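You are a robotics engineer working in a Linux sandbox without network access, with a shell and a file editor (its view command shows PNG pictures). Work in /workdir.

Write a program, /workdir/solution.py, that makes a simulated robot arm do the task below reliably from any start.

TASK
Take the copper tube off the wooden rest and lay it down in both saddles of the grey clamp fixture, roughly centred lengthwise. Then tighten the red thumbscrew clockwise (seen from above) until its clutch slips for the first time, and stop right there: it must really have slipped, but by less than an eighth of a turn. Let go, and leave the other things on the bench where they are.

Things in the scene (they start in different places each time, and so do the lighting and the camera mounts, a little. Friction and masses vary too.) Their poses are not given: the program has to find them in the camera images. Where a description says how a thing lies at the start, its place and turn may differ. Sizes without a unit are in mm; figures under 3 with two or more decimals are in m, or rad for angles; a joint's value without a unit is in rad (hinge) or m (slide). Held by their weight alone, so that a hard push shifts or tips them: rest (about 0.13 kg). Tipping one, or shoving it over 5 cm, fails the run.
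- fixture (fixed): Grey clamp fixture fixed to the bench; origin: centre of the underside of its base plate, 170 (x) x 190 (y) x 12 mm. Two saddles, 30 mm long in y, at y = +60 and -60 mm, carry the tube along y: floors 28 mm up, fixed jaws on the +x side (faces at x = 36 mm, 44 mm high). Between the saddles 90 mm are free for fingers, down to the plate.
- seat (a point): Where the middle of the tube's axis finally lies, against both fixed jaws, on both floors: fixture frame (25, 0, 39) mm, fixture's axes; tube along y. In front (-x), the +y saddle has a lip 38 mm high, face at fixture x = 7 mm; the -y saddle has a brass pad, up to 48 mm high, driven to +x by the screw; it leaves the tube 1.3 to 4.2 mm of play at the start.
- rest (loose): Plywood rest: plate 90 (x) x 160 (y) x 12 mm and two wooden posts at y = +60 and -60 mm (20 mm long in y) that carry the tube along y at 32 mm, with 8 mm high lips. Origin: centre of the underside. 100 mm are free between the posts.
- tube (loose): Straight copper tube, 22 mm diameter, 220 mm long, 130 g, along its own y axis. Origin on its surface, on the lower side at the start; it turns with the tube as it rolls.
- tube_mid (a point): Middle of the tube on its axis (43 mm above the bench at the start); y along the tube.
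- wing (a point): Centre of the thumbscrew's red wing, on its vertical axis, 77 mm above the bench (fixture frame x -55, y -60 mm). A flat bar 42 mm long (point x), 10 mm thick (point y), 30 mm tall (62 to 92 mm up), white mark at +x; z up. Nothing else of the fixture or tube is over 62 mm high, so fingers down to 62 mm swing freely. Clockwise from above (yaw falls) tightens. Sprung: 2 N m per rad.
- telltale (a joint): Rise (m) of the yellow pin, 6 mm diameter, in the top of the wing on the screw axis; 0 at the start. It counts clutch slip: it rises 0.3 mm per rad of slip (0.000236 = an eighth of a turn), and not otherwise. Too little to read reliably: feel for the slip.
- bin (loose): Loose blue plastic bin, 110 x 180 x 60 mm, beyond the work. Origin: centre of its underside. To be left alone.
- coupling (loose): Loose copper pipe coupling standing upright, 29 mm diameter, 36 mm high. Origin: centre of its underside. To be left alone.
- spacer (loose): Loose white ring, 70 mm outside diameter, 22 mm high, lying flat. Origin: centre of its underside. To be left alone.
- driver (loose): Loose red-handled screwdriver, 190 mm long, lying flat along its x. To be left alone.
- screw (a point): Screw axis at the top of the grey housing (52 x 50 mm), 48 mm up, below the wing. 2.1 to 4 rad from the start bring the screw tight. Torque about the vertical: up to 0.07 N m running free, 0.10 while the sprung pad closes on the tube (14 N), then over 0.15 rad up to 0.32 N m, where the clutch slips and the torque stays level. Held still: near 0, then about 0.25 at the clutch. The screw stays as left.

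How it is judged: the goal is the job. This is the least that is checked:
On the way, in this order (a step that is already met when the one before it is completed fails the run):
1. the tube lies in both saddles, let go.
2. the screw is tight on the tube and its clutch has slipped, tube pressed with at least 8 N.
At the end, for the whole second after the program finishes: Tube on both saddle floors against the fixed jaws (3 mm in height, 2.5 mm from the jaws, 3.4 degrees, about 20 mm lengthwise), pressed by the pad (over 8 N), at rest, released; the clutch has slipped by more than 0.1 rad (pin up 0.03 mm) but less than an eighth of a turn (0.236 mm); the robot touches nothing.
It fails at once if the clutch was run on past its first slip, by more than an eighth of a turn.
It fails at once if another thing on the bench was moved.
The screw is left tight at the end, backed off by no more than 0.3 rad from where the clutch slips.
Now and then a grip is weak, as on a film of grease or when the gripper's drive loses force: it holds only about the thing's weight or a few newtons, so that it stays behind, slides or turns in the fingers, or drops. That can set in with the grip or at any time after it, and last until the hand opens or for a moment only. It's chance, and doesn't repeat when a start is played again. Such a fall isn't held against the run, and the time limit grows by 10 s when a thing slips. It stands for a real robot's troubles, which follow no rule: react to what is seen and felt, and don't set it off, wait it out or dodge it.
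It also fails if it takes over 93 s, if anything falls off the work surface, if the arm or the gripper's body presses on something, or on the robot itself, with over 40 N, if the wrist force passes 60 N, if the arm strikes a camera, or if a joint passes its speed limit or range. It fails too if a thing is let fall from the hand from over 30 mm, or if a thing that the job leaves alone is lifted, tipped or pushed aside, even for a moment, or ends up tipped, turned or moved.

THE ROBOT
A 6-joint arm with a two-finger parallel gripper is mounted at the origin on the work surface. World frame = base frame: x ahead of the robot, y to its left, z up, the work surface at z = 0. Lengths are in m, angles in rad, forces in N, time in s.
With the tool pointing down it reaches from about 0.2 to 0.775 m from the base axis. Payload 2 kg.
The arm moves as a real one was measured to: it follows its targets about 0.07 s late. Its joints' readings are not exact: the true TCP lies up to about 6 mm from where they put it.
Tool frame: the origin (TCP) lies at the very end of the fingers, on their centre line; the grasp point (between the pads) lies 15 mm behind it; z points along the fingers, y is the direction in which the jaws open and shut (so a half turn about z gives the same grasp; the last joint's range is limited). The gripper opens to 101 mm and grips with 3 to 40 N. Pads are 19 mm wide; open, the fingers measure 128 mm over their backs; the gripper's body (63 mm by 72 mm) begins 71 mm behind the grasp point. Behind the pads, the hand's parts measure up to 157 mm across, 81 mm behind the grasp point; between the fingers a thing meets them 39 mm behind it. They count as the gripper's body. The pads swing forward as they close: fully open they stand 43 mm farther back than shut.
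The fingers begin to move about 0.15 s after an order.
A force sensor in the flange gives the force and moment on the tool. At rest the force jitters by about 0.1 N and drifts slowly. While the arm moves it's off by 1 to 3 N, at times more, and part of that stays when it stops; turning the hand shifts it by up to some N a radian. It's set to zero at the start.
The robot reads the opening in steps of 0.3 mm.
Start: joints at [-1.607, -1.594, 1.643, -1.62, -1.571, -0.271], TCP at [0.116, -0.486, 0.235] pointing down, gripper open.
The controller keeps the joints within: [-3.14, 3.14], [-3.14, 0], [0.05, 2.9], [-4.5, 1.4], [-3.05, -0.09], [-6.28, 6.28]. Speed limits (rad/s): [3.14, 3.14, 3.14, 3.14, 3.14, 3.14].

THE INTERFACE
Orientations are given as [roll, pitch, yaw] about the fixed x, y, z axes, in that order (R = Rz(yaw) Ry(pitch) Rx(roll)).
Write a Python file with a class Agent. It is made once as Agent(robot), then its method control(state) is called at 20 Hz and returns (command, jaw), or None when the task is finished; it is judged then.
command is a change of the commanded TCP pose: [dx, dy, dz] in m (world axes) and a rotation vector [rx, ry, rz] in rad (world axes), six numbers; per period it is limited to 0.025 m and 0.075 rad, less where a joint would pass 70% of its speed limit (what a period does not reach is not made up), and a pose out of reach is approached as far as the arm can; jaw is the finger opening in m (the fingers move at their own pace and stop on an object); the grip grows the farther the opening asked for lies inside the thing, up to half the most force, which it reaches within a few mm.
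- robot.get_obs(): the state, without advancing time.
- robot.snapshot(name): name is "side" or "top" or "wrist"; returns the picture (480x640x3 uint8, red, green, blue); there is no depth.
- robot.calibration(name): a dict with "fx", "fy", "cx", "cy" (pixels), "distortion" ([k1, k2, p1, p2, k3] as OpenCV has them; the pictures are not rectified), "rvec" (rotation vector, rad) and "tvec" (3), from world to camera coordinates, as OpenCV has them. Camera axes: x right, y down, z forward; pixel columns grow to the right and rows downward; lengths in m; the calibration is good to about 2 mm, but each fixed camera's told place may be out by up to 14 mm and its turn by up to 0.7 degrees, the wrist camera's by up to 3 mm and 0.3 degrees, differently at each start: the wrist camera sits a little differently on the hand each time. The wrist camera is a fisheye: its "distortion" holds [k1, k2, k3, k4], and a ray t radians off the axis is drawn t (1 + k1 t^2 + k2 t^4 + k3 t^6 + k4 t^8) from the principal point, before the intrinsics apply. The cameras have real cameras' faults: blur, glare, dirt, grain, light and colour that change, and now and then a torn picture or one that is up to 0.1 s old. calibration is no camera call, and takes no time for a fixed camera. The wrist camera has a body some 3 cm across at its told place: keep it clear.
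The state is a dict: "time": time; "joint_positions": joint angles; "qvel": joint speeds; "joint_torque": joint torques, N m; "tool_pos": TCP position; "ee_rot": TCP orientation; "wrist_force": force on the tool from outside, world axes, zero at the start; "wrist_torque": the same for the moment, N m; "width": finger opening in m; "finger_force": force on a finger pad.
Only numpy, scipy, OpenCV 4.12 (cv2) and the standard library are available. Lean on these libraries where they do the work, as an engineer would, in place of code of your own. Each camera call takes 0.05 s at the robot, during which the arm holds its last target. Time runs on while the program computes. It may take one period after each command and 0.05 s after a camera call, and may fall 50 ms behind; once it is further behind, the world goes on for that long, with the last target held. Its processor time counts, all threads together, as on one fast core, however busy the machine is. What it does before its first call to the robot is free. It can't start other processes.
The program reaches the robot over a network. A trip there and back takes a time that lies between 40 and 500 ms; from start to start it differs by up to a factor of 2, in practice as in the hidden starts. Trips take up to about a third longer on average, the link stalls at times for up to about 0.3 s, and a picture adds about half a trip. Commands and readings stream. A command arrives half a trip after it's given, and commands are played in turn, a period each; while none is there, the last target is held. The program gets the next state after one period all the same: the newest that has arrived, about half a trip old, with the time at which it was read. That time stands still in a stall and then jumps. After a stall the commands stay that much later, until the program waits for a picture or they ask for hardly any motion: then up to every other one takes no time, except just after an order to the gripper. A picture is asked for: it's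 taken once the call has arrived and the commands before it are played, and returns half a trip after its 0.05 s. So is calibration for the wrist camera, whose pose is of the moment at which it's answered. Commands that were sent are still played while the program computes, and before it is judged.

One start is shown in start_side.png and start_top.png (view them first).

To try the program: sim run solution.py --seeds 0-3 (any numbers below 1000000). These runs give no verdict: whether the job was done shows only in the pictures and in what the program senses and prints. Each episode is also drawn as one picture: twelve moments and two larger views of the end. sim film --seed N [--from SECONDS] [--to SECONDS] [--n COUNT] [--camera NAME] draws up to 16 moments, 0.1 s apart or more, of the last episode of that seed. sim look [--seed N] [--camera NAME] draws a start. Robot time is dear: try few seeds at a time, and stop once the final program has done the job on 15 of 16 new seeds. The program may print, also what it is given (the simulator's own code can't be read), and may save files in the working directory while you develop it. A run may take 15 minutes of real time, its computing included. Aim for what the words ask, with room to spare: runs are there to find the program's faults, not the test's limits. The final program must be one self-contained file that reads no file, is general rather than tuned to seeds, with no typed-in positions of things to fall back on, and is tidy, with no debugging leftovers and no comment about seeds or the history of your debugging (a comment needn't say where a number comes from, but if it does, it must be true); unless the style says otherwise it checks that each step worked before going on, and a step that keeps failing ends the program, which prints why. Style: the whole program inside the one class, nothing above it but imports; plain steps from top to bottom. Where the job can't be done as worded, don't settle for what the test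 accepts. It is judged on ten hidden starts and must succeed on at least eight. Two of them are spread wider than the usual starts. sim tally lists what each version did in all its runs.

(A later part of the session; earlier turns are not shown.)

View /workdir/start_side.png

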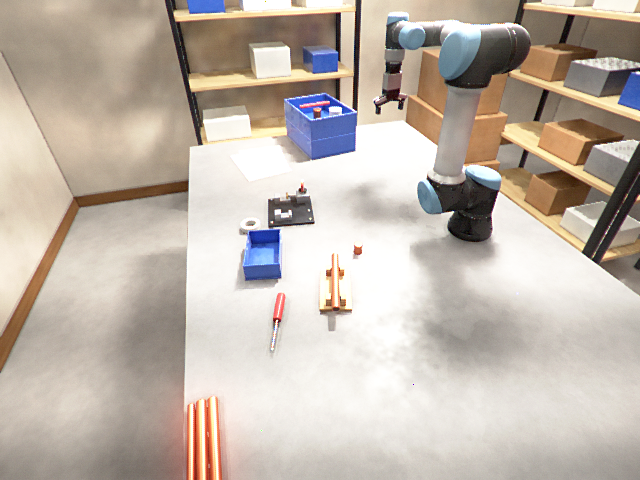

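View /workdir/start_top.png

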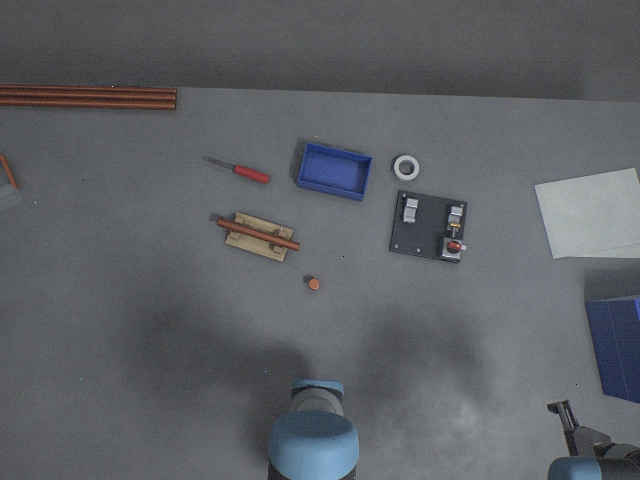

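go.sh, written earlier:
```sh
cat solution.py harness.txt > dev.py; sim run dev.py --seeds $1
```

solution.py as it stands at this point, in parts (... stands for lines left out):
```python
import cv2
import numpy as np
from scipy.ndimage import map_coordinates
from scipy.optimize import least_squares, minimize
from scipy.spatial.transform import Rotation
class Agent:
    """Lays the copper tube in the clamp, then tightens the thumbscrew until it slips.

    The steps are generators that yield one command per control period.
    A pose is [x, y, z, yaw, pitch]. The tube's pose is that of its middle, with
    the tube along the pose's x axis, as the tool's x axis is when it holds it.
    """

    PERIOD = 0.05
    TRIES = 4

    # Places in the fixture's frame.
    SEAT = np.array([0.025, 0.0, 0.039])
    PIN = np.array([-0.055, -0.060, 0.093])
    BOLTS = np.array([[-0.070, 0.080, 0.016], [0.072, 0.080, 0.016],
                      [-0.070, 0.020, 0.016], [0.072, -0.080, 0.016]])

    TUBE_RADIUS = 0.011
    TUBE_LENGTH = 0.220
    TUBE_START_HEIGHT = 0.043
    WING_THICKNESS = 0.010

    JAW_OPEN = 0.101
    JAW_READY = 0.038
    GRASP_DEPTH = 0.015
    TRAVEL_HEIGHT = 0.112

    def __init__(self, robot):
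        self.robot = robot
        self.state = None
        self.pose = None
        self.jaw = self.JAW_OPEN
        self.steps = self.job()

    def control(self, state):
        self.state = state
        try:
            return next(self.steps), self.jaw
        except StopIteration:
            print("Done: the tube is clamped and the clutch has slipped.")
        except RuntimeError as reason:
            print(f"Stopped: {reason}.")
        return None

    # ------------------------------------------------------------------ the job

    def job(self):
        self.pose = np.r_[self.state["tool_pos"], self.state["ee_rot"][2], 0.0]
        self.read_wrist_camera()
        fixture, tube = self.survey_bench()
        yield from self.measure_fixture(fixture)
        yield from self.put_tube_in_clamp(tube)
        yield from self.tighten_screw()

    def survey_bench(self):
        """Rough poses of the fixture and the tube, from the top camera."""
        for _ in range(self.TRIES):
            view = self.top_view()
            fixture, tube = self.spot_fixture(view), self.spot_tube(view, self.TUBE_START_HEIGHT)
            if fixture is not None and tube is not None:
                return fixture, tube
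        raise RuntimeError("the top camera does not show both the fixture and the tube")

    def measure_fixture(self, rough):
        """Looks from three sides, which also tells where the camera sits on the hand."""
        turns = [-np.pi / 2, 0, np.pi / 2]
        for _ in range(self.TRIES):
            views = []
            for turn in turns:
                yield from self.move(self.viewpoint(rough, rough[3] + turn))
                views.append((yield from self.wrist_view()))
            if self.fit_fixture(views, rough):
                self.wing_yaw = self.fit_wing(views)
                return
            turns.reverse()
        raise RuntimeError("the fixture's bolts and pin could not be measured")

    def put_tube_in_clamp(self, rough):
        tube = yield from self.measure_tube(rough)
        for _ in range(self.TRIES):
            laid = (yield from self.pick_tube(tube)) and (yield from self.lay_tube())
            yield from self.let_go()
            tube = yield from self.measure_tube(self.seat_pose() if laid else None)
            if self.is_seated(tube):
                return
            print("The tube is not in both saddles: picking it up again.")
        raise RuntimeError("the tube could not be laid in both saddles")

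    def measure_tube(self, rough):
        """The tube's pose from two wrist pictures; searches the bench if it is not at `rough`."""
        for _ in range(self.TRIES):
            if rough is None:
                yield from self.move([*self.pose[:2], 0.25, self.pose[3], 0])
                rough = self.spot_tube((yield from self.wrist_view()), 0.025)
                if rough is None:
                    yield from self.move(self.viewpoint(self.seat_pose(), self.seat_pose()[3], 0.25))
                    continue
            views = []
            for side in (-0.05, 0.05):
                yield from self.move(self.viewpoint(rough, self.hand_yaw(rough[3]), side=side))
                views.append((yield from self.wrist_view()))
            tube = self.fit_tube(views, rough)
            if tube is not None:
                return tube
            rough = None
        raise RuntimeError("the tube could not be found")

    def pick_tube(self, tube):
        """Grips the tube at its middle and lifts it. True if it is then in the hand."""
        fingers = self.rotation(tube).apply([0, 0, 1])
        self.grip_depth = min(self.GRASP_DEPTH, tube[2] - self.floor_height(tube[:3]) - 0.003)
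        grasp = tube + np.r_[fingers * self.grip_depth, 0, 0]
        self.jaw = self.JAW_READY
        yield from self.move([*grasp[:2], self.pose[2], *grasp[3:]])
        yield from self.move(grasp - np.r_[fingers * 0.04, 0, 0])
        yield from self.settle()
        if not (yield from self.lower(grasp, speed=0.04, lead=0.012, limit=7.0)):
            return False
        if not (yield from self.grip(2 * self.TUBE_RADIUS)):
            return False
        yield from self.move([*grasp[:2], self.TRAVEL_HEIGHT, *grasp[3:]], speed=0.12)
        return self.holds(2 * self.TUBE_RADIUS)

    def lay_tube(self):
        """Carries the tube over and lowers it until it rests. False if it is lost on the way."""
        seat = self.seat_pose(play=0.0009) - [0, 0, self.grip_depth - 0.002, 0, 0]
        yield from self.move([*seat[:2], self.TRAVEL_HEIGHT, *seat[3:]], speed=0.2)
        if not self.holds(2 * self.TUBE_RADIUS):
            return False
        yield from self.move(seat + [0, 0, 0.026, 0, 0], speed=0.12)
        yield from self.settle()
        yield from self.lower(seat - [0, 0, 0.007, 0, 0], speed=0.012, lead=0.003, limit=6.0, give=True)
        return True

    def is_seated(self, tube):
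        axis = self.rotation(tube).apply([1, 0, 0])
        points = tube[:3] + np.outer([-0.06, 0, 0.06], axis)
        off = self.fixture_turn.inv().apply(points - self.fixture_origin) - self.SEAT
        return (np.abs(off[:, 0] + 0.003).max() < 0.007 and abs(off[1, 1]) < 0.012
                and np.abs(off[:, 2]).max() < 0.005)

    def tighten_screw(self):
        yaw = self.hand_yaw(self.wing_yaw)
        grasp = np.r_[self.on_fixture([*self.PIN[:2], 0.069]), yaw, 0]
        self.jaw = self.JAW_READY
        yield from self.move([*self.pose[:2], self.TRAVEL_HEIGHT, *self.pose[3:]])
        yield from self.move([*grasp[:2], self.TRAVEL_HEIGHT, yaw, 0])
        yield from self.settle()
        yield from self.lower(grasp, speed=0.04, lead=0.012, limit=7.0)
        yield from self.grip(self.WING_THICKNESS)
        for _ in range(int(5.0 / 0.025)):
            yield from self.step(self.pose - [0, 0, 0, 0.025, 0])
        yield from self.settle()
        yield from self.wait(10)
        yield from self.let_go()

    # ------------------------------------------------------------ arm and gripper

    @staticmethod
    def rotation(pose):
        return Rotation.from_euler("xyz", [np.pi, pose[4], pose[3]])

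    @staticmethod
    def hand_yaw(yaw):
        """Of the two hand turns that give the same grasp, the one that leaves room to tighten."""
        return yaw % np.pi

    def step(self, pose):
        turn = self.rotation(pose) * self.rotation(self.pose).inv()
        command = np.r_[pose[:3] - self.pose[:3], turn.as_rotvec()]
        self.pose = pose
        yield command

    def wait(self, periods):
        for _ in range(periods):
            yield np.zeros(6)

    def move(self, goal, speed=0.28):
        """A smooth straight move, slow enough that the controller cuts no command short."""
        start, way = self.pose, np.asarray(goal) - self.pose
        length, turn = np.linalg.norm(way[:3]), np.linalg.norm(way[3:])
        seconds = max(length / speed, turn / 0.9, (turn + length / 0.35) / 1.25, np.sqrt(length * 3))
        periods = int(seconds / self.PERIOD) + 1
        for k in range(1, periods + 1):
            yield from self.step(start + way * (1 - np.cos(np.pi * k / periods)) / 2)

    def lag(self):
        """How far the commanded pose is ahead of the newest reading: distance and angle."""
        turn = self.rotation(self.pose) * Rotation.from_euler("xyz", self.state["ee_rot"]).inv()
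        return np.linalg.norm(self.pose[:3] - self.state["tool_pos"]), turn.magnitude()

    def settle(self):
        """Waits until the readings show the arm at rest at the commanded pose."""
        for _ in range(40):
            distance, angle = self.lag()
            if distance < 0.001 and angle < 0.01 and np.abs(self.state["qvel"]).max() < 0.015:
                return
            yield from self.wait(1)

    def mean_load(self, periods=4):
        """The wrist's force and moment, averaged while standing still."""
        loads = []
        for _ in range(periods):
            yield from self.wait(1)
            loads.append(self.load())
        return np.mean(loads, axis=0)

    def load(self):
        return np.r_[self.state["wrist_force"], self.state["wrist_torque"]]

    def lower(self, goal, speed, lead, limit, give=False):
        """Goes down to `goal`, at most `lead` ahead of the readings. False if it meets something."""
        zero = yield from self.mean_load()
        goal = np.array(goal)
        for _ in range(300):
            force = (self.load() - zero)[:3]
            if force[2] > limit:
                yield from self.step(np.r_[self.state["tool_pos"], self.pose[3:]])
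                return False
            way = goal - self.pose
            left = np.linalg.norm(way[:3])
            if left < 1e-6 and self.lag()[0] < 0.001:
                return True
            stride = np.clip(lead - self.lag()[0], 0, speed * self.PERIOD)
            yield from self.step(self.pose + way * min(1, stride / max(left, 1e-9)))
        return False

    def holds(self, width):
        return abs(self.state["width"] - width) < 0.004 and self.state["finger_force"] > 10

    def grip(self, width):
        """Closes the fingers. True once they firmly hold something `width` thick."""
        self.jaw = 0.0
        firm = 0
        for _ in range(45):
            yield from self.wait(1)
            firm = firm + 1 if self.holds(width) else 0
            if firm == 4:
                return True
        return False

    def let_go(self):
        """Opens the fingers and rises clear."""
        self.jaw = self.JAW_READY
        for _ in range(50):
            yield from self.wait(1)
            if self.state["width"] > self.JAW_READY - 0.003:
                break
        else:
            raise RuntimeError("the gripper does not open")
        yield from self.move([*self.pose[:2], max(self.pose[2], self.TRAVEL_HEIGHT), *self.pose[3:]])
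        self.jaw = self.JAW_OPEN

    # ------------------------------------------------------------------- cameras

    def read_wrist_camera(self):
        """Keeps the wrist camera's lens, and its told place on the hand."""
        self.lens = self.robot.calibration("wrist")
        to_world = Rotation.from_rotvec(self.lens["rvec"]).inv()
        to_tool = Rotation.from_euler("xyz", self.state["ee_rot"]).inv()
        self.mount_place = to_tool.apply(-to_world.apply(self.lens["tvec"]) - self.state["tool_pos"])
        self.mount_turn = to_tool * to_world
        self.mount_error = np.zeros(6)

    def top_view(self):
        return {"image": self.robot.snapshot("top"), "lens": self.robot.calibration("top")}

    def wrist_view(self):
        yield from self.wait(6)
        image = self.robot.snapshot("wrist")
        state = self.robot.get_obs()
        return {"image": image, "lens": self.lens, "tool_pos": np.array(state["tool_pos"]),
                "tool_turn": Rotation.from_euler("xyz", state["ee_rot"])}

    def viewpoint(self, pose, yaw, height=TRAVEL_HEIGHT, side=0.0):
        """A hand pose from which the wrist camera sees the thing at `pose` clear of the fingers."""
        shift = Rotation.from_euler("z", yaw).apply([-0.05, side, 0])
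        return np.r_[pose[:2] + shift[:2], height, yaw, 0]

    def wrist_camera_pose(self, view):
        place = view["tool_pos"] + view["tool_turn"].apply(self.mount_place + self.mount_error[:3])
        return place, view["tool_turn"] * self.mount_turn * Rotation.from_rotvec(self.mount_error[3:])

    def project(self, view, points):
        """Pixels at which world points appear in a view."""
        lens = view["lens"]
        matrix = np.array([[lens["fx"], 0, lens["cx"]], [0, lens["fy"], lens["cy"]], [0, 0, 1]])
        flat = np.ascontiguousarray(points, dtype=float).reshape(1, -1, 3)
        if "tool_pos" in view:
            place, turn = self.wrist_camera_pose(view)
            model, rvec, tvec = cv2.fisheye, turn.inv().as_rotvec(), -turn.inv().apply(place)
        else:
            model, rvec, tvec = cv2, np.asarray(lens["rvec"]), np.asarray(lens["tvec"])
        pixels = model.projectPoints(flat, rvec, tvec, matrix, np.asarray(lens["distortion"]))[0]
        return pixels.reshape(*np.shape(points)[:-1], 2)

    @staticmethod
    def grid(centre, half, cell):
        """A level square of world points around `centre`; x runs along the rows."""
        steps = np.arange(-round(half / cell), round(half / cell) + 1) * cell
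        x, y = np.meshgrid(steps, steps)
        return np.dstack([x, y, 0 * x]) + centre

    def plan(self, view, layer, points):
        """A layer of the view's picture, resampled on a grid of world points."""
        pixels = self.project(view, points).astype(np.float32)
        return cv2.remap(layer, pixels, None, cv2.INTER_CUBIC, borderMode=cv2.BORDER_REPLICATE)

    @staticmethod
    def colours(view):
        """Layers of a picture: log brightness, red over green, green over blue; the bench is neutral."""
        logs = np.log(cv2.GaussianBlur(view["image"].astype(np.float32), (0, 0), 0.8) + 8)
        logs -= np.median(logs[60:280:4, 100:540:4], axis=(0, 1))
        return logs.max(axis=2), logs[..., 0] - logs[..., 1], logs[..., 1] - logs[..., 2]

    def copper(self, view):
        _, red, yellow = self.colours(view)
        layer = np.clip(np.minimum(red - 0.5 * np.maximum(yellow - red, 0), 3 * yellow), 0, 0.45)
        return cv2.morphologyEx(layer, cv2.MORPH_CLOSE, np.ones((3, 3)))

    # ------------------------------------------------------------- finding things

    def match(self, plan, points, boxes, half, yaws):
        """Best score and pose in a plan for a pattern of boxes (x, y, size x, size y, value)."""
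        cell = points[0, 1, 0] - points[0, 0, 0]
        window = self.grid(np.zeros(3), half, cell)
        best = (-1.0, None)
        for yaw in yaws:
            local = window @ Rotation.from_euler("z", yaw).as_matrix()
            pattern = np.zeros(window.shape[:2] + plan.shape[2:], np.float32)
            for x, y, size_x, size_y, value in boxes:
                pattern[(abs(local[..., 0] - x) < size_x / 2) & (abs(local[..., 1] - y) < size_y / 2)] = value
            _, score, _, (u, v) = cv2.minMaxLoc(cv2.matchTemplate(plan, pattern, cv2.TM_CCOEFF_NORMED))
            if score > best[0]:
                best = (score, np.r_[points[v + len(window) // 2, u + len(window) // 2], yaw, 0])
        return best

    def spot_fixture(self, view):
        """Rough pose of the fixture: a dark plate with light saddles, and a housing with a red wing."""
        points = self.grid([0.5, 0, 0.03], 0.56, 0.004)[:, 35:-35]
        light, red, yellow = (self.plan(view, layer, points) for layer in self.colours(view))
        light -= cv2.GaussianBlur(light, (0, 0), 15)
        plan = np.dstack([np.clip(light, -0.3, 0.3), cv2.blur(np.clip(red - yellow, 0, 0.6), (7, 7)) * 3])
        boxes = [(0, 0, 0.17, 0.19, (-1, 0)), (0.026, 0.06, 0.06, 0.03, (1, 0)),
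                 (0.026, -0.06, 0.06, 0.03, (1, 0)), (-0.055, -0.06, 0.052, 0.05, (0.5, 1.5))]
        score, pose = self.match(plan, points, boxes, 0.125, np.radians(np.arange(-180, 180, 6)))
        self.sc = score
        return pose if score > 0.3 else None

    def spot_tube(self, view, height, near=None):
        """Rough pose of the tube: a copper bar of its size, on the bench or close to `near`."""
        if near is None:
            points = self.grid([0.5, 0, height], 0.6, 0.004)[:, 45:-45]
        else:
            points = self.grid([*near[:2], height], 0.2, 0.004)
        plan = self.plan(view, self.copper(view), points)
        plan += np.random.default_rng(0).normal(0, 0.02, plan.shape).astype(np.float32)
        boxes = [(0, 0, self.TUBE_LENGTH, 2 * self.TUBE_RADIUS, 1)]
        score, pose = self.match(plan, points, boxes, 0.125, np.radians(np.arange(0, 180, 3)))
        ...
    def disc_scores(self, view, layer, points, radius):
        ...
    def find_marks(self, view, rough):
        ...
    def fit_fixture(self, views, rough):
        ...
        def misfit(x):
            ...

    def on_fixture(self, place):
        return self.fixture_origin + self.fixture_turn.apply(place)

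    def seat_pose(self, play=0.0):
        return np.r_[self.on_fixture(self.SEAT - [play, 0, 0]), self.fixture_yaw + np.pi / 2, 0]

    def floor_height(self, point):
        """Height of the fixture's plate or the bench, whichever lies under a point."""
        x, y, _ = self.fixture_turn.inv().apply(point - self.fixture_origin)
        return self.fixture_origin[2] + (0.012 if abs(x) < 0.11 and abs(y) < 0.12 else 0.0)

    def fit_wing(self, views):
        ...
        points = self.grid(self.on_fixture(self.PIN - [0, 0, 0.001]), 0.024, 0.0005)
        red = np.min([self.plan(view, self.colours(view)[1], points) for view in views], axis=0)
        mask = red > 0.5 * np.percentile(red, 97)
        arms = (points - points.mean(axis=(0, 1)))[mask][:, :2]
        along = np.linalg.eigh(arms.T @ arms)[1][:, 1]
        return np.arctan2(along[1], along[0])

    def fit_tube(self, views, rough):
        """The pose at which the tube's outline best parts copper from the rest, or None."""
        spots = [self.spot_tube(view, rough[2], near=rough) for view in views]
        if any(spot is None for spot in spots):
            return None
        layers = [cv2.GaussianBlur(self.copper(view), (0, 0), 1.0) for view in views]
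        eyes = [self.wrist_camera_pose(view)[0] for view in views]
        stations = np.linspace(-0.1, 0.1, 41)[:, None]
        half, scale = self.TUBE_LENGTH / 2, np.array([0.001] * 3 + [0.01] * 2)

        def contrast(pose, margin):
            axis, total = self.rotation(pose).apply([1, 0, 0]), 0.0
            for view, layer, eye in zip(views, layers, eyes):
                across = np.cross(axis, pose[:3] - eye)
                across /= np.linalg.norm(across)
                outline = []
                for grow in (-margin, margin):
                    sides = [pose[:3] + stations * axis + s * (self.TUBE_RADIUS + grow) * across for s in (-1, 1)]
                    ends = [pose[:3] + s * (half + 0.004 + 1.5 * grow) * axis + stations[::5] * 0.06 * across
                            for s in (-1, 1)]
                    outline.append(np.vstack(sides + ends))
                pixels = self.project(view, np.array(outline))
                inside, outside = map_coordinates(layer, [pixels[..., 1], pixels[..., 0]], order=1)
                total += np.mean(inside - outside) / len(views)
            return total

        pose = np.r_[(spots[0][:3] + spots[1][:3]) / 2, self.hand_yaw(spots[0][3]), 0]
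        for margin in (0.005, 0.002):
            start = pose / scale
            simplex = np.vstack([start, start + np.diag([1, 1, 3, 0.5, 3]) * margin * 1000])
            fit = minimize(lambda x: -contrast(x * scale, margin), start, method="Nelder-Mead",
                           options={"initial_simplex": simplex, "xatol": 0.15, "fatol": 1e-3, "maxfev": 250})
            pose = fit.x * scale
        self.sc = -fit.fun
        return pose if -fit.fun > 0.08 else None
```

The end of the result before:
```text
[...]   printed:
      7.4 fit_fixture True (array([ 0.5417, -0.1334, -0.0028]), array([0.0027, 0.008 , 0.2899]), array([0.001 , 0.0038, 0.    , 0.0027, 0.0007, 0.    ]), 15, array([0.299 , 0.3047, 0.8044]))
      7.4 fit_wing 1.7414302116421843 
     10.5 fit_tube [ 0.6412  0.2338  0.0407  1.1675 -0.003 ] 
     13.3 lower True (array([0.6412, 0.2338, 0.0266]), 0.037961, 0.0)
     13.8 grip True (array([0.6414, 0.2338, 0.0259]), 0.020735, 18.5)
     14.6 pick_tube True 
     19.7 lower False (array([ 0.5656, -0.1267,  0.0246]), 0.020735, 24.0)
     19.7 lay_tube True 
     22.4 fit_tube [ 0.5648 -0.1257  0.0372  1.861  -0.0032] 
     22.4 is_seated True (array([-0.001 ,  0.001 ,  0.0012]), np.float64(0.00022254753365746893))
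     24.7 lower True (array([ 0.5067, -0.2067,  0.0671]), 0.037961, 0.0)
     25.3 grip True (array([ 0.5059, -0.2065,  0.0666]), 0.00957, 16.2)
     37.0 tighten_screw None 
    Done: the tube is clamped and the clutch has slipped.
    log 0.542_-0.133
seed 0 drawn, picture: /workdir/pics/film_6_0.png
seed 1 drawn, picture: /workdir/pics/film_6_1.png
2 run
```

```bash
cd /workdir; python3 -c "import matplotlib; print(matplotlib.__version__)"; cat > plot.py <<'E'
import pickle,sys,numpy as np,cv2
def panel(x,ys,title,w=620,h=250):
    im=np.full((h,w,3),255,'u1');lo=min(np.min(y) for y in ys);hi=max(np.max(y) for y in ys)+1e-9
    X=50+(x-x.min())/(np.ptp(x)+1e-9)*(w-60);f=lambda y:h-20-(y-lo)/(hi-lo)*(h-40)
    for v in np.linspace(lo,hi,5): cv2.line(im,(50,int(f(v))),(w,int(f(v))),(220,)*3);cv2.putText(im,'%.3g'%v,(0,int(f(v))),0,.38,0)
    for v in np.linspace(x.min(),x.max(),11): u=int(50+(v-x.min())/(np.ptp(x)+1e-9)*(w-60));cv2.line(im,(u,15),(u,h-20),(220,)*3);cv2.putText(im,'%.3g'%v,(u-12,h-5),0,.38,0)
    for y,c in zip(ys,[(0,0,255),(0,150,0),(255,0,0),(0,0,0)]): cv2.polylines(im,[np.c_[X,f(y)].astype('i4')],False,c,1,16)
    cv2.putText(im,title,(60,12),0,.45,0);return im
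def load(n):
    d=pickle.load(open(f'd/r_{n}.pk','rb'));L={k:np.array([l[k] for l in d['log']]) for k in d['log'][0]};return d,L
if __name__=='__main__':
  rows=[]
  for n in sys.argv[1:]:
    d,L=load(n);e=[e for e in d['ev'] if e[0]=='lay_tube'][-1];s=slice(e[2]-80,e[2]+20);t=L['time'][s]
    a=[panel(t,(L['wrist_force'][s]-L['wrist_force'][s][20]).T,n+' lay F'),panel(t,(L['pose'][s,:3]-L['tool_pos'][s]).clip(-.004,.004).T*1e3,'lag')]
    g=[e for e in d['ev'] if e[0]=='grip' and e[1]>e_] [0] if (e_:=e[2]) else 0;s=slice(g[1]-5,None);t=L['time'][s];yaw=np.unwrap(L['ee_rot'][s,2]);yaw=yaw[0]-yaw
    a+=[panel(t,(L['wrist_force'][s]-L['wrist_force'][s][0]).T,'turn F'),panel(yaw,[L['wrist_torque'][s,2]-L['wrist_torque'][s,2][0]],'Tz vs yaw'),panel(t,[L['width'][s].clip(0,.02)*1e3,L['finger_force'][s]],'width, ff'),panel(t,(L['pose'][s,:3]-L['tool_pos'][s]).clip(-.003,.003).T*1e3,'lag')]
    rows+=[np.hstack(a[:3]),np.hstack(a[3:])]
  cv2.imwrite('m.png',np.vstack(rows))
E
python3 plot.py 0.544_0.132 0.542_-0.133
```

View /workdir/m.png

View /workdir/pics/film_6_0.png

```text
Traceback (most recent call last):
  File "<string>", line 1, in <module>
    import matplotlib; print(matplotlib.__version__)
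    ^^^^^^^^^^^^^^^^^
ModuleNotFoundError: No module named 'matplotlib'
```

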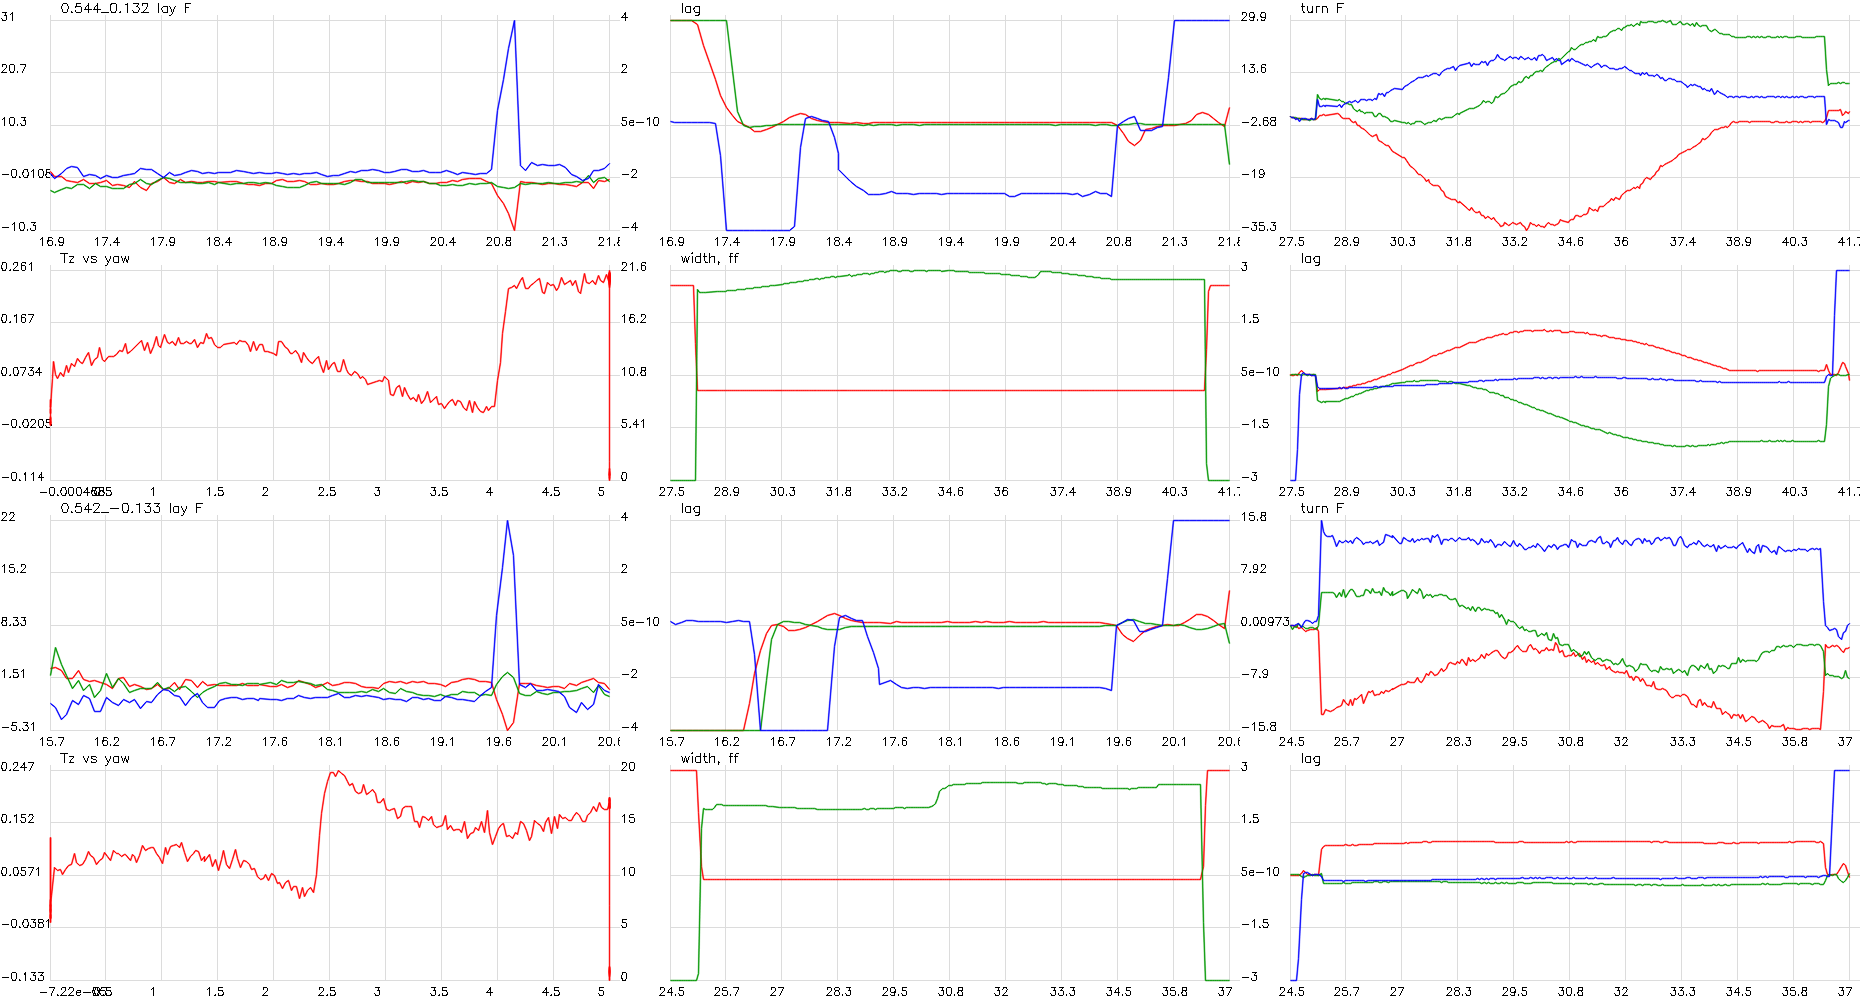

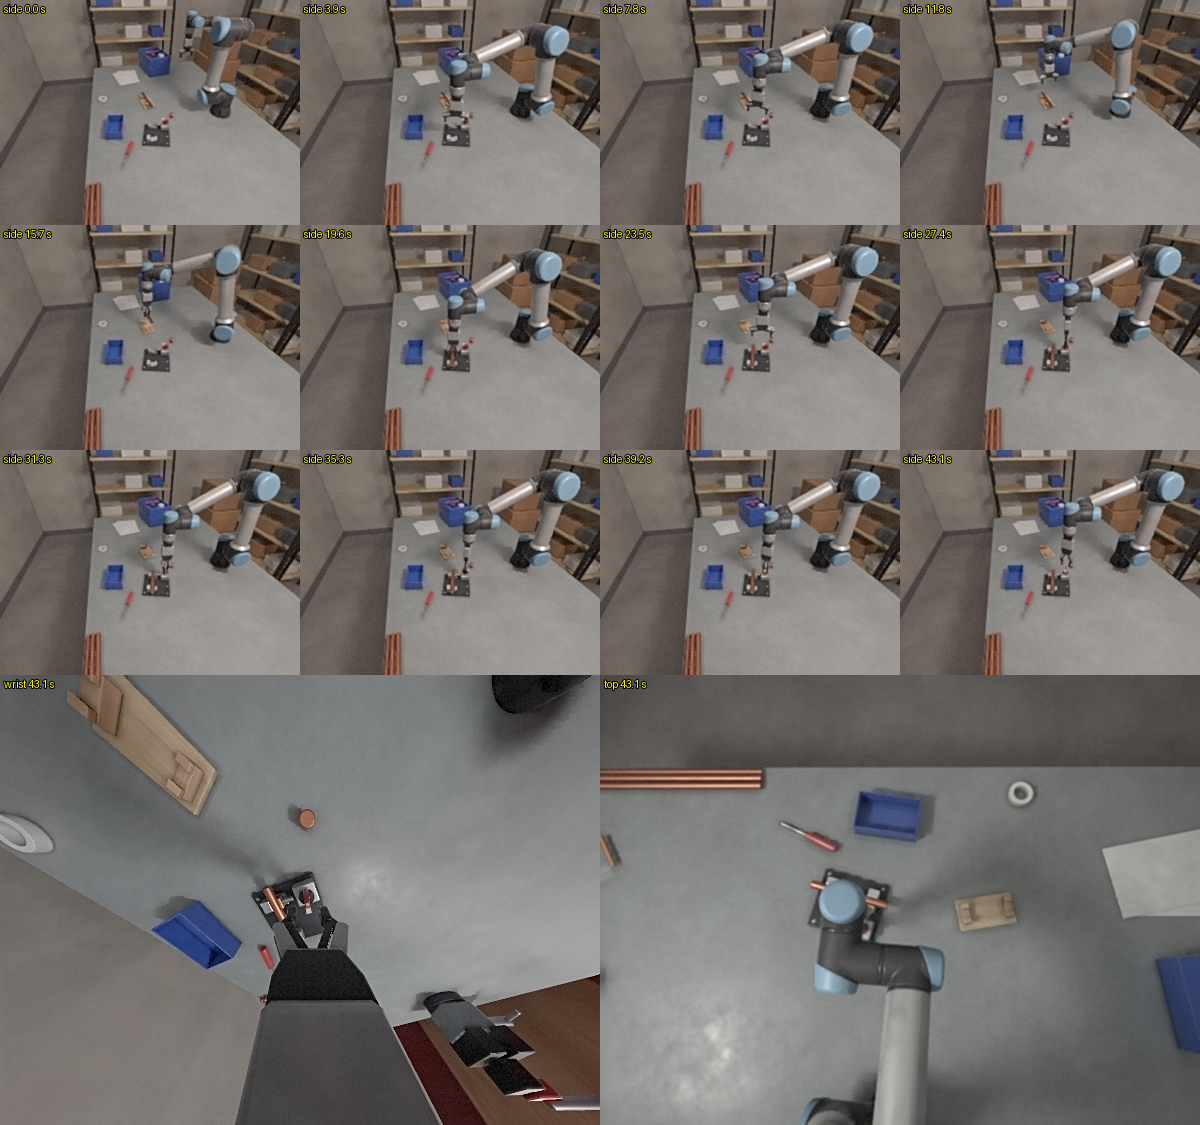

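```bash
cd /workdir; python3 - <<'E'
s=open('solution.py').read()
a=s.index('    PERIOD = 0.05'); b=s.index('    def __init__')
s=s[:a]+'''    PERIOD = 0.05
    TRIES = 4

    # Places in the fixture's frame.
    SEAT = np.array([0.025, 0.0, 0.039])
    PIN = np.array([-0.055, -0.060, 0.093])
    BOLTS = np.array([[-0.070, 0.080, 0.016], [0.072, 0.080, 0.016],
                      [-0.070, 0.020, 0.016], [0.072, -0.080, 0.016]])

    TUBE_RADIUS = 0.011
    TUBE_LENGTH = 0.220
    TUBE_START_HEIGHT = 0.043
    WING_THICKNESS = 0.010
    WING_GRIP_HEIGHT = 0.069

    FREE_TORQUE = 0.07
    CLUTCH_RAMP = 0.15      # turn over which the torque climbs to the clutch's level
    SLIP_GOAL = 0.40        # about half of an eighth of a turn
    SLIP_ENOUGH = 0.25
    MOST_TURN = 4.8

    PAD_WIDTH = 0.019
    JAW_OPEN = 0.101
    JAW_READY = 0.038
    TRAVEL_HEIGHT = 0.112
    REACH = 0.775

'''+s[b:]
a=s.index('    def job(self)'); b=s.index('    # ------------------------------------------------------------------- cameras')
s=s[:a]+'''    def job(self):
        self.pose = np.r_[self.state["tool_pos"], self.state["ee_rot"][2], 0.0]
        self.read_wrist_camera()
        fixture, tube = self.survey_bench()
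        yield from self.measure_fixture(fixture)
        yield from self.put_tube_in_clamp(tube)
        wing_yaw = yield from self.measure_wing()
        yield from self.tighten_screw(wing_yaw)

    def survey_bench(self):
        """Rough poses of the fixture and the tube, from the top camera."""
        for _ in range(self.TRIES):
            view = self.top_view()
            fixture, tube = self.spot_fixture(view), self.spot_tube(view, self.TUBE_START_HEIGHT)
            if fixture is not None and tube is not None:
                return fixture, tube
        raise RuntimeError("the top camera does not show both the fixture and the tube")

    def measure_fixture(self, rough):
        """Looks from three sides, which also tells where the camera sits on the hand."""
        turns = np.array([-np.pi / 2, 0, np.pi / 2])
        for _ in range(self.TRIES):
            views = []
            for turn in turns:
                yield from self.move(self.viewpoint(rough, rough[3] + turn))
                views.append((yield from self.wrist_view()))
            if self.fit_fixture(views, rough):
                return
            turns = turns[::-1] + 0.3
        raise RuntimeError("the fixture's bolts and pin could not be measured")

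    def put_tube_in_clamp(self, rough):
        tube = yield from self.measure_tube(rough)
        for attempt in range(self.TRIES):
            hold = yield from self.pick_tube(tube, on_rest=attempt == 0)
            if hold is None:
                expected = tube
            elif (yield from self.lay_tube(*hold)):
                expected = self.seat_pose()
            else:
                expected = (tube + self.seat_pose()) / 2
            tube = yield from self.measure_tube(expected, search=self.jaw == 0)
            if self.is_seated(tube):
                return
            print("The tube is not in both saddles.")
        raise RuntimeError("the tube could not be laid in both saddles")

    def measure_tube(self, rough, search=False):
        """The tube's pose from two wrist pictures. A search first looks for it from higher up."""
        self.jaw = self.JAW_OPEN
        for attempt in range(self.TRIES):
            if search or attempt > 0:
                yield from self.move(self.viewpoint(rough, self.pose[3] + 0.5 * attempt, height=0.25))
                spot = self.spot_tube((yield from self.wrist_view()), 0.025)
                if spot is None:
                    continue
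                rough = spot
            views = []
            for side in (-0.05, 0.05):
                yield from self.move(self.viewpoint(rough, self.hand_yaw(rough[3]), side=side))
                views.append((yield from self.wrist_view()))
            tube = self.fit_tube(views, rough)
            if tube is not None:
                return tube
        raise RuntimeError("the tube could not be found")

    def pick_tube(self, tube, on_rest):
        """Grips and lifts the tube. Returns the TCP's place along and below its middle, or None."""
        if not 0.2 < np.linalg.norm(tube[:2]) < self.REACH + 0.02:
            raise RuntimeError("the tube lies out of reach")
        axis, _, fingers = self.rotation(tube).as_matrix().T
        # Off the rest, something may lie right under or beside the tube: go shallow, and by touch.
        depth, lead = (0.015, 0.015) if on_rest else (0.010, 0.003)
        self.jaw = self.JAW_READY
        for along in (0.0, 0.028, -0.028):
            grasp = tube + np.r_[along * axis + depth * fingers, 0, 0]
            above = grasp - np.r_[(depth + 0.014) * fingers, 0, 0]
            yield from self.move([*above[:2], self.TRAVEL_HEIGHT, *above[3:]])
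            yield from self.move(above)
            gripped = (yield from self.lower(grasp, lead)) and (yield from self.grip(2 * self.TUBE_RADIUS))
            if gripped:
                yield from self.rise(speed=0.12)
                yield from self.settle()
                if self.hand_is_empty():
                    print("The tube slipped out of the fingers.")
                    yield from self.open_fingers()
                    return None
                return along, depth
            yield from self.open_fingers()
            yield from self.rise()
        return None

    def lay_tube(self, along, depth):
        """Carries the tube over, lowers it until it rests and lets go. False if it is lost on the way."""
        seat = self.seat_pose(play=0.0009)
        seat[:3] += self.rotation(seat).apply([along, 0, depth - 0.002])
        up = np.array([0, 0, 1, 0, 0])
        yield from self.move([*seat[:2], self.TRAVEL_HEIGHT, *seat[3:]], speed=0.2)
        yield from self.settle()
        if self.hand_is_empty():
            print("The tube slipped out of the fingers.")
            return False
        yield from self.move(seat + 0.028 * up, speed=0.12)
        if (yield from self.lower(seat + 0.005 * up, lead=0.003)):
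            yield from self.lower(self.pose - 0.012 * up, lead=0.0015)
        yield from self.open_fingers()
        yield from self.rise()
        return True

    def is_seated(self, tube):
        points = tube[:3] + np.outer([-0.06, 0, 0.06], self.rotation(tube).apply([1, 0, 0]))
        x, y, z = (self.fixture_turn.inv().apply(points - self.fixture_origin) - self.SEAT).T
        return -0.009 < x.min() and x.max() < 0.003 and abs(y[1]) < 0.012 and np.abs(z).max() < 0.0045

    def measure_wing(self):
        """The wing's direction, from a picture taken straight above it."""
        for attempt in range(self.TRIES):
            pose = np.r_[0, 0, self.TRAVEL_HEIGHT, self.pose[3] - 0.4 * attempt, 0]
            pose[:2] = (self.on_fixture(self.PIN) - self.rotation(pose).apply(self.mount_place))[:2]
            yield from self.move(pose)
            yaw = self.fit_wing((yield from self.wrist_view()))
            if yaw is not None:
                return yaw
        raise RuntimeError("the wing's direction could not be seen")

    def tighten_screw(self, wing_yaw):
        grasp = np.r_[self.on_fixture([*self.PIN[:2], self.WING_GRIP_HEIGHT]), self.hand_yaw(wing_yaw), 0]
        self.jaw = self.JAW_READY
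        yield from self.move([*grasp[:2], self.TRAVEL_HEIGHT, *grasp[3:]])
        if not (yield from self.lower(grasp, lead=0.015)):
            yield from self.rise()
            raise RuntimeError("the fingers met something on the way down to the wing")

        slip_yaw = None
        for _ in range(self.TRIES):
            idle_torque = (yield from self.mean_load())[5]
            if not (yield from self.grip(self.WING_THICKNESS)):
                yield from self.open_fingers()
                continue
            slip_yaw, wing_yaw = yield from self.turn_wing(idle_torque, slip_yaw, grasp[3] - self.MOST_TURN)
            yield from self.open_fingers()
            if slip_yaw is not None and slip_yaw - wing_yaw > self.SLIP_ENOUGH:
                yield from self.rise()
                return
            if wing_yaw < grasp[3] - self.MOST_TURN + 0.05:
                break
            print("The grip on the wing gave way.")
            # Meet the wing where it has sprung back to, so that closing on it cannot run the clutch on.
            yield from self.move([*self.pose[:3], wing_yaw + self.CLUTCH_RAMP, 0])
        yield from self.rise()
        raise RuntimeError("the clutch was not felt to slip")

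    def turn_wing(self, idle_torque, slip_yaw, last_yaw):
        """Turns clockwise until the clutch has slipped by SLIP_GOAL, or until the grip gives way.

        Returns the yaw at which the slip began (None if it has not) and the yaw the wing reached.
        """
        start, width = self.pose[3], self.state["width"]
        record = [(start + back, idle_torque + self.FREE_TORQUE) for back in np.linspace(0.3, 0.02, 8)]
        known, firm, read_at = slip_yaw is not None, True, None
        for _ in range(600):
            ahead = (self.state["ee_rot"][2] - self.pose[3] + np.pi) % (2 * np.pi) - np.pi
            yaw = self.pose[3] + ahead
            pried = max(self.state["width"] - width, 0)
            holding = pried < 0.0008 and self.state["finger_force"] > 8
            firm = firm and holding
            if holding and not known and self.state["time"] != read_at and self.state["qvel"][5] > 0.1:
                read_at = self.state["time"]
                record.append((yaw, self.state["wrist_torque"][2]))
                slip_yaw = self.find_slip(record)

            # The commands never run so far ahead of the readings that they could pass the goal unseen.
            goal = last_yaw if slip_yaw is None else slip_yaw - self.SLIP_GOAL
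            stride = np.clip(min(self.pose[3] - goal, 0.15 * (0.36 - ahead)), 0, 0.035) if firm else 0.0
            if stride < 1e-6 and abs(ahead) < 0.015:
                return slip_yaw, yaw + np.arcsin(min(pried / self.PAD_WIDTH, 1))
            yield from self.step(self.pose + np.r_[self.give_way(), -stride, 0])
        raise RuntimeError("the hand does not turn")

    def find_slip(self, record):
        """The yaw at which the torque has climbed the clutch's ramp and gone level, or None.

        The sensor's zero drifts as the hand turns, so the ramp is fitted on top of a gentle slope.
        """
        yaw, torque = np.array([sample for sample in record if sample[0] < record[-1][0] + 1.0]).T
        turn = yaw[-1] - yaw
        fits = []
        for top in np.arange(turn[0] + 0.25, 0.1, 0.01):
            ramp = np.clip((turn - top) / self.CLUTCH_RAMP + 1, 0, 1)
            terms = np.vstack([np.c_[np.ones_like(turn), turn, ramp], [0, 0.15, 0]])
            weights, error = np.linalg.lstsq(terms, np.r_[torque, 0], rcond=None)[:2]
            if len(error):
                fits.append((error[0], top, weights[2]))
        _, top, climb = min(fits, default=(0, 0, 0))
        return yaw[-1] - top if climb > 0.14 and top < 0 else None

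    # ------------------------------------------------------------ arm and gripper

    @staticmethod
    def rotation(pose):
        return Rotation.from_euler("xyz", [np.pi, pose[4], pose[3]])

    @staticmethod
    def hand_yaw(yaw):
        """Of the two hand turns that give the same grasp, the one that leaves room to tighten."""
        return yaw % np.pi

    def step(self, pose):
        turn = self.rotation(pose) * self.rotation(self.pose).inv()
        command = np.r_[pose[:3] - self.pose[:3], turn.as_rotvec()]
        self.pose = pose
        yield command

    def wait(self, periods):
        for _ in range(periods):
            yield np.zeros(6)

    def move(self, goal, speed=0.28):
        """A smooth straight move, slow enough that the controller cuts no command short."""
        start, way = self.pose, np.asarray(goal) - self.pose
        length, turn = np.linalg.norm(way[:3]), np.linalg.norm(way[3:])
        seconds = max(length / speed, turn / 0.9, (turn + length / 0.35) / 1.25, np.sqrt(3 * length + turn / 3))
        periods = int(seconds / self.PERIOD) + 1
        for k in range(1, periods + 1):
            yield from self.step(start + way * (1 - np.cos(np.pi * k / periods)) / 2)

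    def rise(self, speed=0.28):
        yield from self.move([*self.pose[:2], self.TRAVEL_HEIGHT, *self.pose[3:]], speed)

    def lag(self):
        """How far the commanded place is ahead of the newest reading."""
        return np.linalg.norm(self.pose[:3] - self.state["tool_pos"])

    def has_arrived(self):
        turn = self.rotation(self.pose) * Rotation.from_euler("xyz", self.state["ee_rot"]).inv()
        return self.lag() < 0.001 and turn.magnitude() < 0.005 and np.abs(self.state["qvel"]).max() < 0.015

    def settle(self):
        """Waits for the arm to come to rest; if it stays short of the commanded pose, goes on from there."""
        for _ in range(40):
            if self.has_arrived():
                return
            yield from self.wait(1)
        _, pitch, yaw = self.state["ee_rot"]
        yaw += 2 * np.pi * round((self.pose[3] - yaw) / (2 * np.pi))
        self.pose = np.r_[self.state["tool_pos"], yaw, pitch]

    def load(self):
        return np.r_[self.state["wrist_force"], self.state["wrist_torque"]]

    def mean_load(self):
        """The wrist's force and moment with the arm at rest."""
        yield from self.settle()
        loads = []
        for _ in range(4):
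            yield from self.wait(1)
            loads.append(self.load())
        return np.mean(loads, axis=0)

    def give_way(self):
        """A small shift toward where a contact bends the arm, which relieves the force."""
        bend = self.state["tool_pos"] - self.pose[:3]
        return 0.15 * (bend - np.clip(bend, -0.00015, 0.00015))

    def lower(self, goal, lead):
        """Goes down to `goal`, at most `lead` ahead of the readings. False if it meets something first."""
        zero = yield from self.mean_load()
        way = goal - self.pose
        length, gone = np.linalg.norm(way[:3]), 0.0
        upright = np.linalg.norm(way[:2]) < 0.0005
        for _ in range(300):
            if (self.load() - zero)[2] > 6:
                yield from self.step(np.r_[self.state["tool_pos"], self.pose[3:]])
                return False
            if gone > length - 1e-6 and self.lag() < 0.001:
                return True
            stride = np.clip(min(0.5 * (lead - self.lag()), length - gone), 0, lead / 6)
            gone += stride
            aside = self.give_way()[:2] if upright else np.zeros(2)
            yield from self.step(self.pose + way * stride / length + np.r_[aside, 0, 0, 0])
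        return False

    def grip(self, thickness):
        """Closes the fingers, afresh if the grip is weak. True once they firmly hold `thickness`."""
        for _ in range(2):
            self.jaw = 0.0
            firm = 0
            for _ in range(40):
                yield from self.wait(1)
                fits = abs(self.state["width"] - thickness) < 0.003
                firm = firm + 1 if fits and self.state["finger_force"] > 10 else 0
                if firm == 4:
                    return True
            yield from self.open_fingers()
        return False

    def hand_is_empty(self):
        return self.state["width"] < 0.008

    def open_fingers(self):
        self.jaw = self.JAW_READY
        for _ in range(50):
            yield from self.wait(1)
            if self.state["width"] > self.JAW_READY - 0.003:
                return
        raise RuntimeError("the gripper does not open")

'''+s[b:]
a=s.index('    def wrist_view'); b=s.index('    def wrist_camera_pose')
s=s[:a]+'''    def wrist_view(self):
        """A wrist picture taken at rest, with the hand's pose."""
        for _ in range(self.TRIES):
            yield from self.wait(7)
            image = self.robot.snapshot("wrist")
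            self.state = self.robot.get_obs()
            if self.has_arrived():
                return {"image": image, "lens": self.lens, "tool_pos": np.array(self.state["tool_pos"]),
                        "tool_turn": Rotation.from_euler("xyz", self.state["ee_rot"])}
            yield from self.settle()
        raise RuntimeError("the arm does not come to rest")

    def viewpoint(self, pose, yaw, height=TRAVEL_HEIGHT, side=0.0):
        """A hand pose from which the wrist camera sees the thing at `pose` clear of the fingers."""
        place = pose[:2] * min(1, (self.REACH - abs(side)) / np.linalg.norm(pose[:2]))
        return np.r_[place + Rotation.from_euler("z", yaw).apply([-0.05, side, 0])[:2], height, yaw, 0]

'''+s[b:]
a=s.index('    def floor_height'); b=s.index('    def fit_tube')
s=s[:a]+'''    def fit_wing(self, view):
        """The direction of the red bar in the plane of the wing's top, or None."""
        centre = self.on_fixture(self.PIN)
        points = self.grid(centre, 0.024, 0.0005)
        _, red, yellow = self.colours(view)
        plan = self.plan(view, red - np.maximum(yellow, 0), points)
        arms = (points - centre)[plan > max(0.5 * np.percentile(plan, 97), 0.08)][:, :2]
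        spreads, axes = np.linalg.eigh(arms.T @ arms)
        if len(arms) < 400 or spreads[1] < 4 * spreads[0]:
            return None
        return np.arctan2(axes[1, 1], axes[0, 1])

'''+s[b:]
s=s.replace('''            hold = yield from self.pick_tube(tube, on_rest=attempt == 0)
            if hold is None:
                expected = tube
            elif (yield from self.lay_tube(*hold)):
                expected = self.seat_pose()
            else:
                expected = (tube + self.seat_pose()) / 2
            tube = yield from self.measure_tube(expected, search=self.jaw == 0)
''','''            hold = yield from self.pick_tube(tube, on_rest=attempt == 0)
            if hold is None:
                tube = yield from self.measure_tube(tube)
            elif (yield from self.lay_tube(*hold)):
                tube = yield from self.measure_tube(self.seat_pose())
            else:
                tube = yield from self.measure_tube((tube + self.seat_pose()) / 2, search=True)
''')
open('solution.py','w').write(s)
E
sed -i "s/if n in('lower'/if n=='turn_wing': x=s.pose[3],s.state['width']\n        if n in('lower'/" harness.txt; sh go.sh 2-5
```

```text
seed 2: ran (39.78 s, 1.01 s of it while the program computed)
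  peaks (forces smoothed over 0.04 s; joint_speed as a share of its limit): {'wrist_N': 17.01, 'joint_speed': 0.48}
  printed:
      9.0 fit_fixture True (array([ 0.5926,  0.2139, -0.0036]), array([-0.0011,  0.0049, -0.2273]), array([ 0.0025,  0.0015, -0.    ,  0.0012, -0.0019, -0.001 ]), 15, array([0.2298, 0.2863, 0.3125]))
     11.9 fit_tube [ 0.4645 -0.0873  0.0394  1.6025 -0.0046] 
     14.1 lower True (array([ 0.4643, -0.0872,  0.0245]), 0.037961, 0.0)
     14.7 grip True (array([ 0.4646, -0.0873,  0.0246]), 0.021054, 18.5)
     15.6 pick_tube (0.0, 0.015) 
     21.1 lower True (array([0.6161, 0.2084, 0.0281]), 0.021054, 18.1)
     23.1 lower False (array([0.6164, 0.2085, 0.02  ]), 0.021054, 18.9)
     24.1 lay_tube True 
     26.1 fit_tube [0.6162 0.2092 0.0339 1.3419 0.0072] 
     26.1 is_seated True (array([-0.0011,  0.0007, -0.0014]), np.float64(-0.001645187364312184))
     27.4 fit_wing 1.7634426868199184 
     29.6 lower True (array([0.5257, 0.1678, 0.0659]), 0.037961, 0.0)
     30.5 grip True (array([0.5255, 0.1673, 0.066 ]), 0.00957, 16.4)
     37.3 turn_wing (np.float64(-1.2568629118881336), np.float64(-1.657545963611872)) (np.float64(-1.6670431457090582), 0.009251)
     38.2 tighten_screw None 
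    Done: the tube is clamped and the clutch has slipped.
    log 0.593_0.214
seed 3: ran (36.14 s, 0.96 s of it while the program computed)
  peaks (forces smoothed over 0.04 s; joint_speed as a share of its limit): {'wrist_N': 14.15, 'joint_speed': 0.51}
  printed:
      7.8 fit_fixture True (array([ 0.533 , -0.0958, -0.0022]), array([0.0066, 0.0039, 0.0676]), array([ 0.0006,  0.0016,  0.    , -0.001 ,  0.0011,  0.0003]), 15, array([0.3159, 0.3175, 0.4983]))
     10.6 fit_tube [0.5421 0.1411 0.041  0.9773 0.0134] 
     13.0 lower True (array([0.5419, 0.1409, 0.0262]), 0.037961, 0.0)
     13.5 grip True (array([0.5421, 0.1409, 0.0262]), 0.021054, 18.0)
     14.5 pick_tube (0.0, 0.015) 
     19.4 lower True (array([ 0.5571, -0.0944,  0.0297]), 0.021054, 17.7)
     21.2 lower False (array([ 0.5574, -0.0945,  0.0221]), 0.021054, 18.6)
     22.2 lay_tube True 
     24.3 fit_tube [ 0.557  -0.0946  0.0375  1.6382  0.0034] 
     24.3 is_seated True (array([-0.0011, -0.0002,  0.0008]), np.float64(-0.00021134372852138483))
     25.6 fit_wing 2.138839894533654 
     27.7 lower True (array([ 0.4824, -0.1597,  0.0673]), 0.037961, 0.0)
     28.6 grip True (array([ 0.4826, -0.1598,  0.0668]), 0.009251, 18.5)
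     33.8 turn_wing (np.float64(-0.9616880293114489), np.float64(-1.3575232806326931)) (np.float64(-1.3658360176859858), 0.009251)
     34.8 tighten_screw None 
    Done: the tube is clamped and the clutch has slipped.
    log 0.533_-0.096
seed 4: ran (39.31 s, 0.9 s of it while the program computed)
  peaks (forces smoothed over 0.04 s; joint_speed as a share of its limit): {'wrist_N': 15.96, 'joint_speed': 0.47}
  printed:
      9.0 fit_fixture True (array([ 0.6661,  0.1922, -0.0062]), array([-0.0019,  0.007 , -0.2295]), array([ 0.0001,  0.002 , -0.    ,  0.0016,  0.0003, -0.0001]), 15, array([0.2952, 0.2963, 0.3182]))
     12.2 fit_tube [ 0.4718 -0.1877  0.0378  1.4757 -0.0042] 
     14.5 lower True (array([ 0.4717, -0.1876,  0.0232]), 0.037961, 0.0)
     15.1 grip True (array([ 0.4719, -0.1877,  0.023 ]), 0.021054, 18.4)
     16.1 pick_tube (0.0, 0.015) 
     21.8 lower True (array([0.6898, 0.1867, 0.0254]), 0.021054, 18.1)
     23.6 lower False (array([0.6902, 0.1868, 0.0183]), 0.021054, 19.0)
     24.6 lay_tube True 
     26.7 fit_tube [0.6896 0.187  0.033  1.3383 0.0053] 
     26.7 is_seated True (array([-0.0012,  0.0001,  0.0003]), np.float64(-0.002989889594073647))
     28.1 fit_wing 1.5826014936563326 
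     30.3 lower True (array([0.5993, 0.1464, 0.0635]), 0.037961, 0.0)
     31.2 grip True (array([0.5988, 0.1458, 0.0636]), 0.00957, 16.6)
     36.8 turn_wing (np.float64(-1.2642029541918323), np.float64(-1.660269700190173)) (np.float64(-1.6711510653856614), 0.009251)
     37.9 tighten_screw None 
    Done: the tube is clamped and the clutch has slipped.
    log 0.666_0.192
seed 5: ran (35.81 s, 1.01 s of it while the program computed)
  peaks (forces smoothed over 0.04 s; joint_speed as a share of its limit): {'wrist_N': 15.55, 'joint_speed': 0.48}
  printed:
      7.6 fit_fixture True (array([ 0.4762, -0.2731, -0.0051]), array([ 0.0079,  0.0048, -0.1121]), array([-0.001 ,  0.0014, -0.    , -0.001 , -0.0021, -0.001 ]), 15, array([0.235 , 0.2594, 0.673 ]))
     10.7 fit_tube [0.602  0.0986 0.0383 1.1051 0.0122] 
     13.0 lower True (array([0.6018, 0.0984, 0.0235]), 0.037961, 0.0)
     13.6 grip True (array([0.6021, 0.0984, 0.0234]), 0.021054, 18.3)
     14.6 pick_tube (0.0, 0.015) 
     20.1 lower True (array([ 0.5003, -0.276 ,  0.0264]), 0.021054, 18.0)
     21.9 lower False (array([ 0.5006, -0.2763,  0.0194]), 0.021054, 19.0)
     22.8 lay_tube True 
     24.9 fit_tube [ 0.5003 -0.2765  0.035   1.4569  0.0026] 
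     24.9 is_seated True (array([-0.001 , -0.0004,  0.0013]), np.float64(-0.001817124768148437))
     26.2 fit_wing 1.2982594536384162 
     28.3 lower True (array([ 0.4151, -0.327 ,  0.0645]), 0.037961, 0.0)
     29.2 grip True (array([ 0.4146, -0.3274,  0.064 ]), 0.00957, 16.4)
     33.5 turn_wing (np.float64(-1.1503879740671084), np.float64(-1.549511442444301)) (np.float64(-1.555435909490789), 0.00957)
     34.3 tighten_screw None 
    Done: the tube is clamped and the clutch has slipped.
    log 0.476_-0.273
seed 2 drawn, picture: /workdir/pics/film_10_2.png
seed 3 drawn, picture: /workdir/pics/film_10_3.png
seed 4 drawn, picture: /workdir/pics/film_10_4.png
seed 5 drawn, picture: /workdir/pics/film_10_5.png
4 run
```

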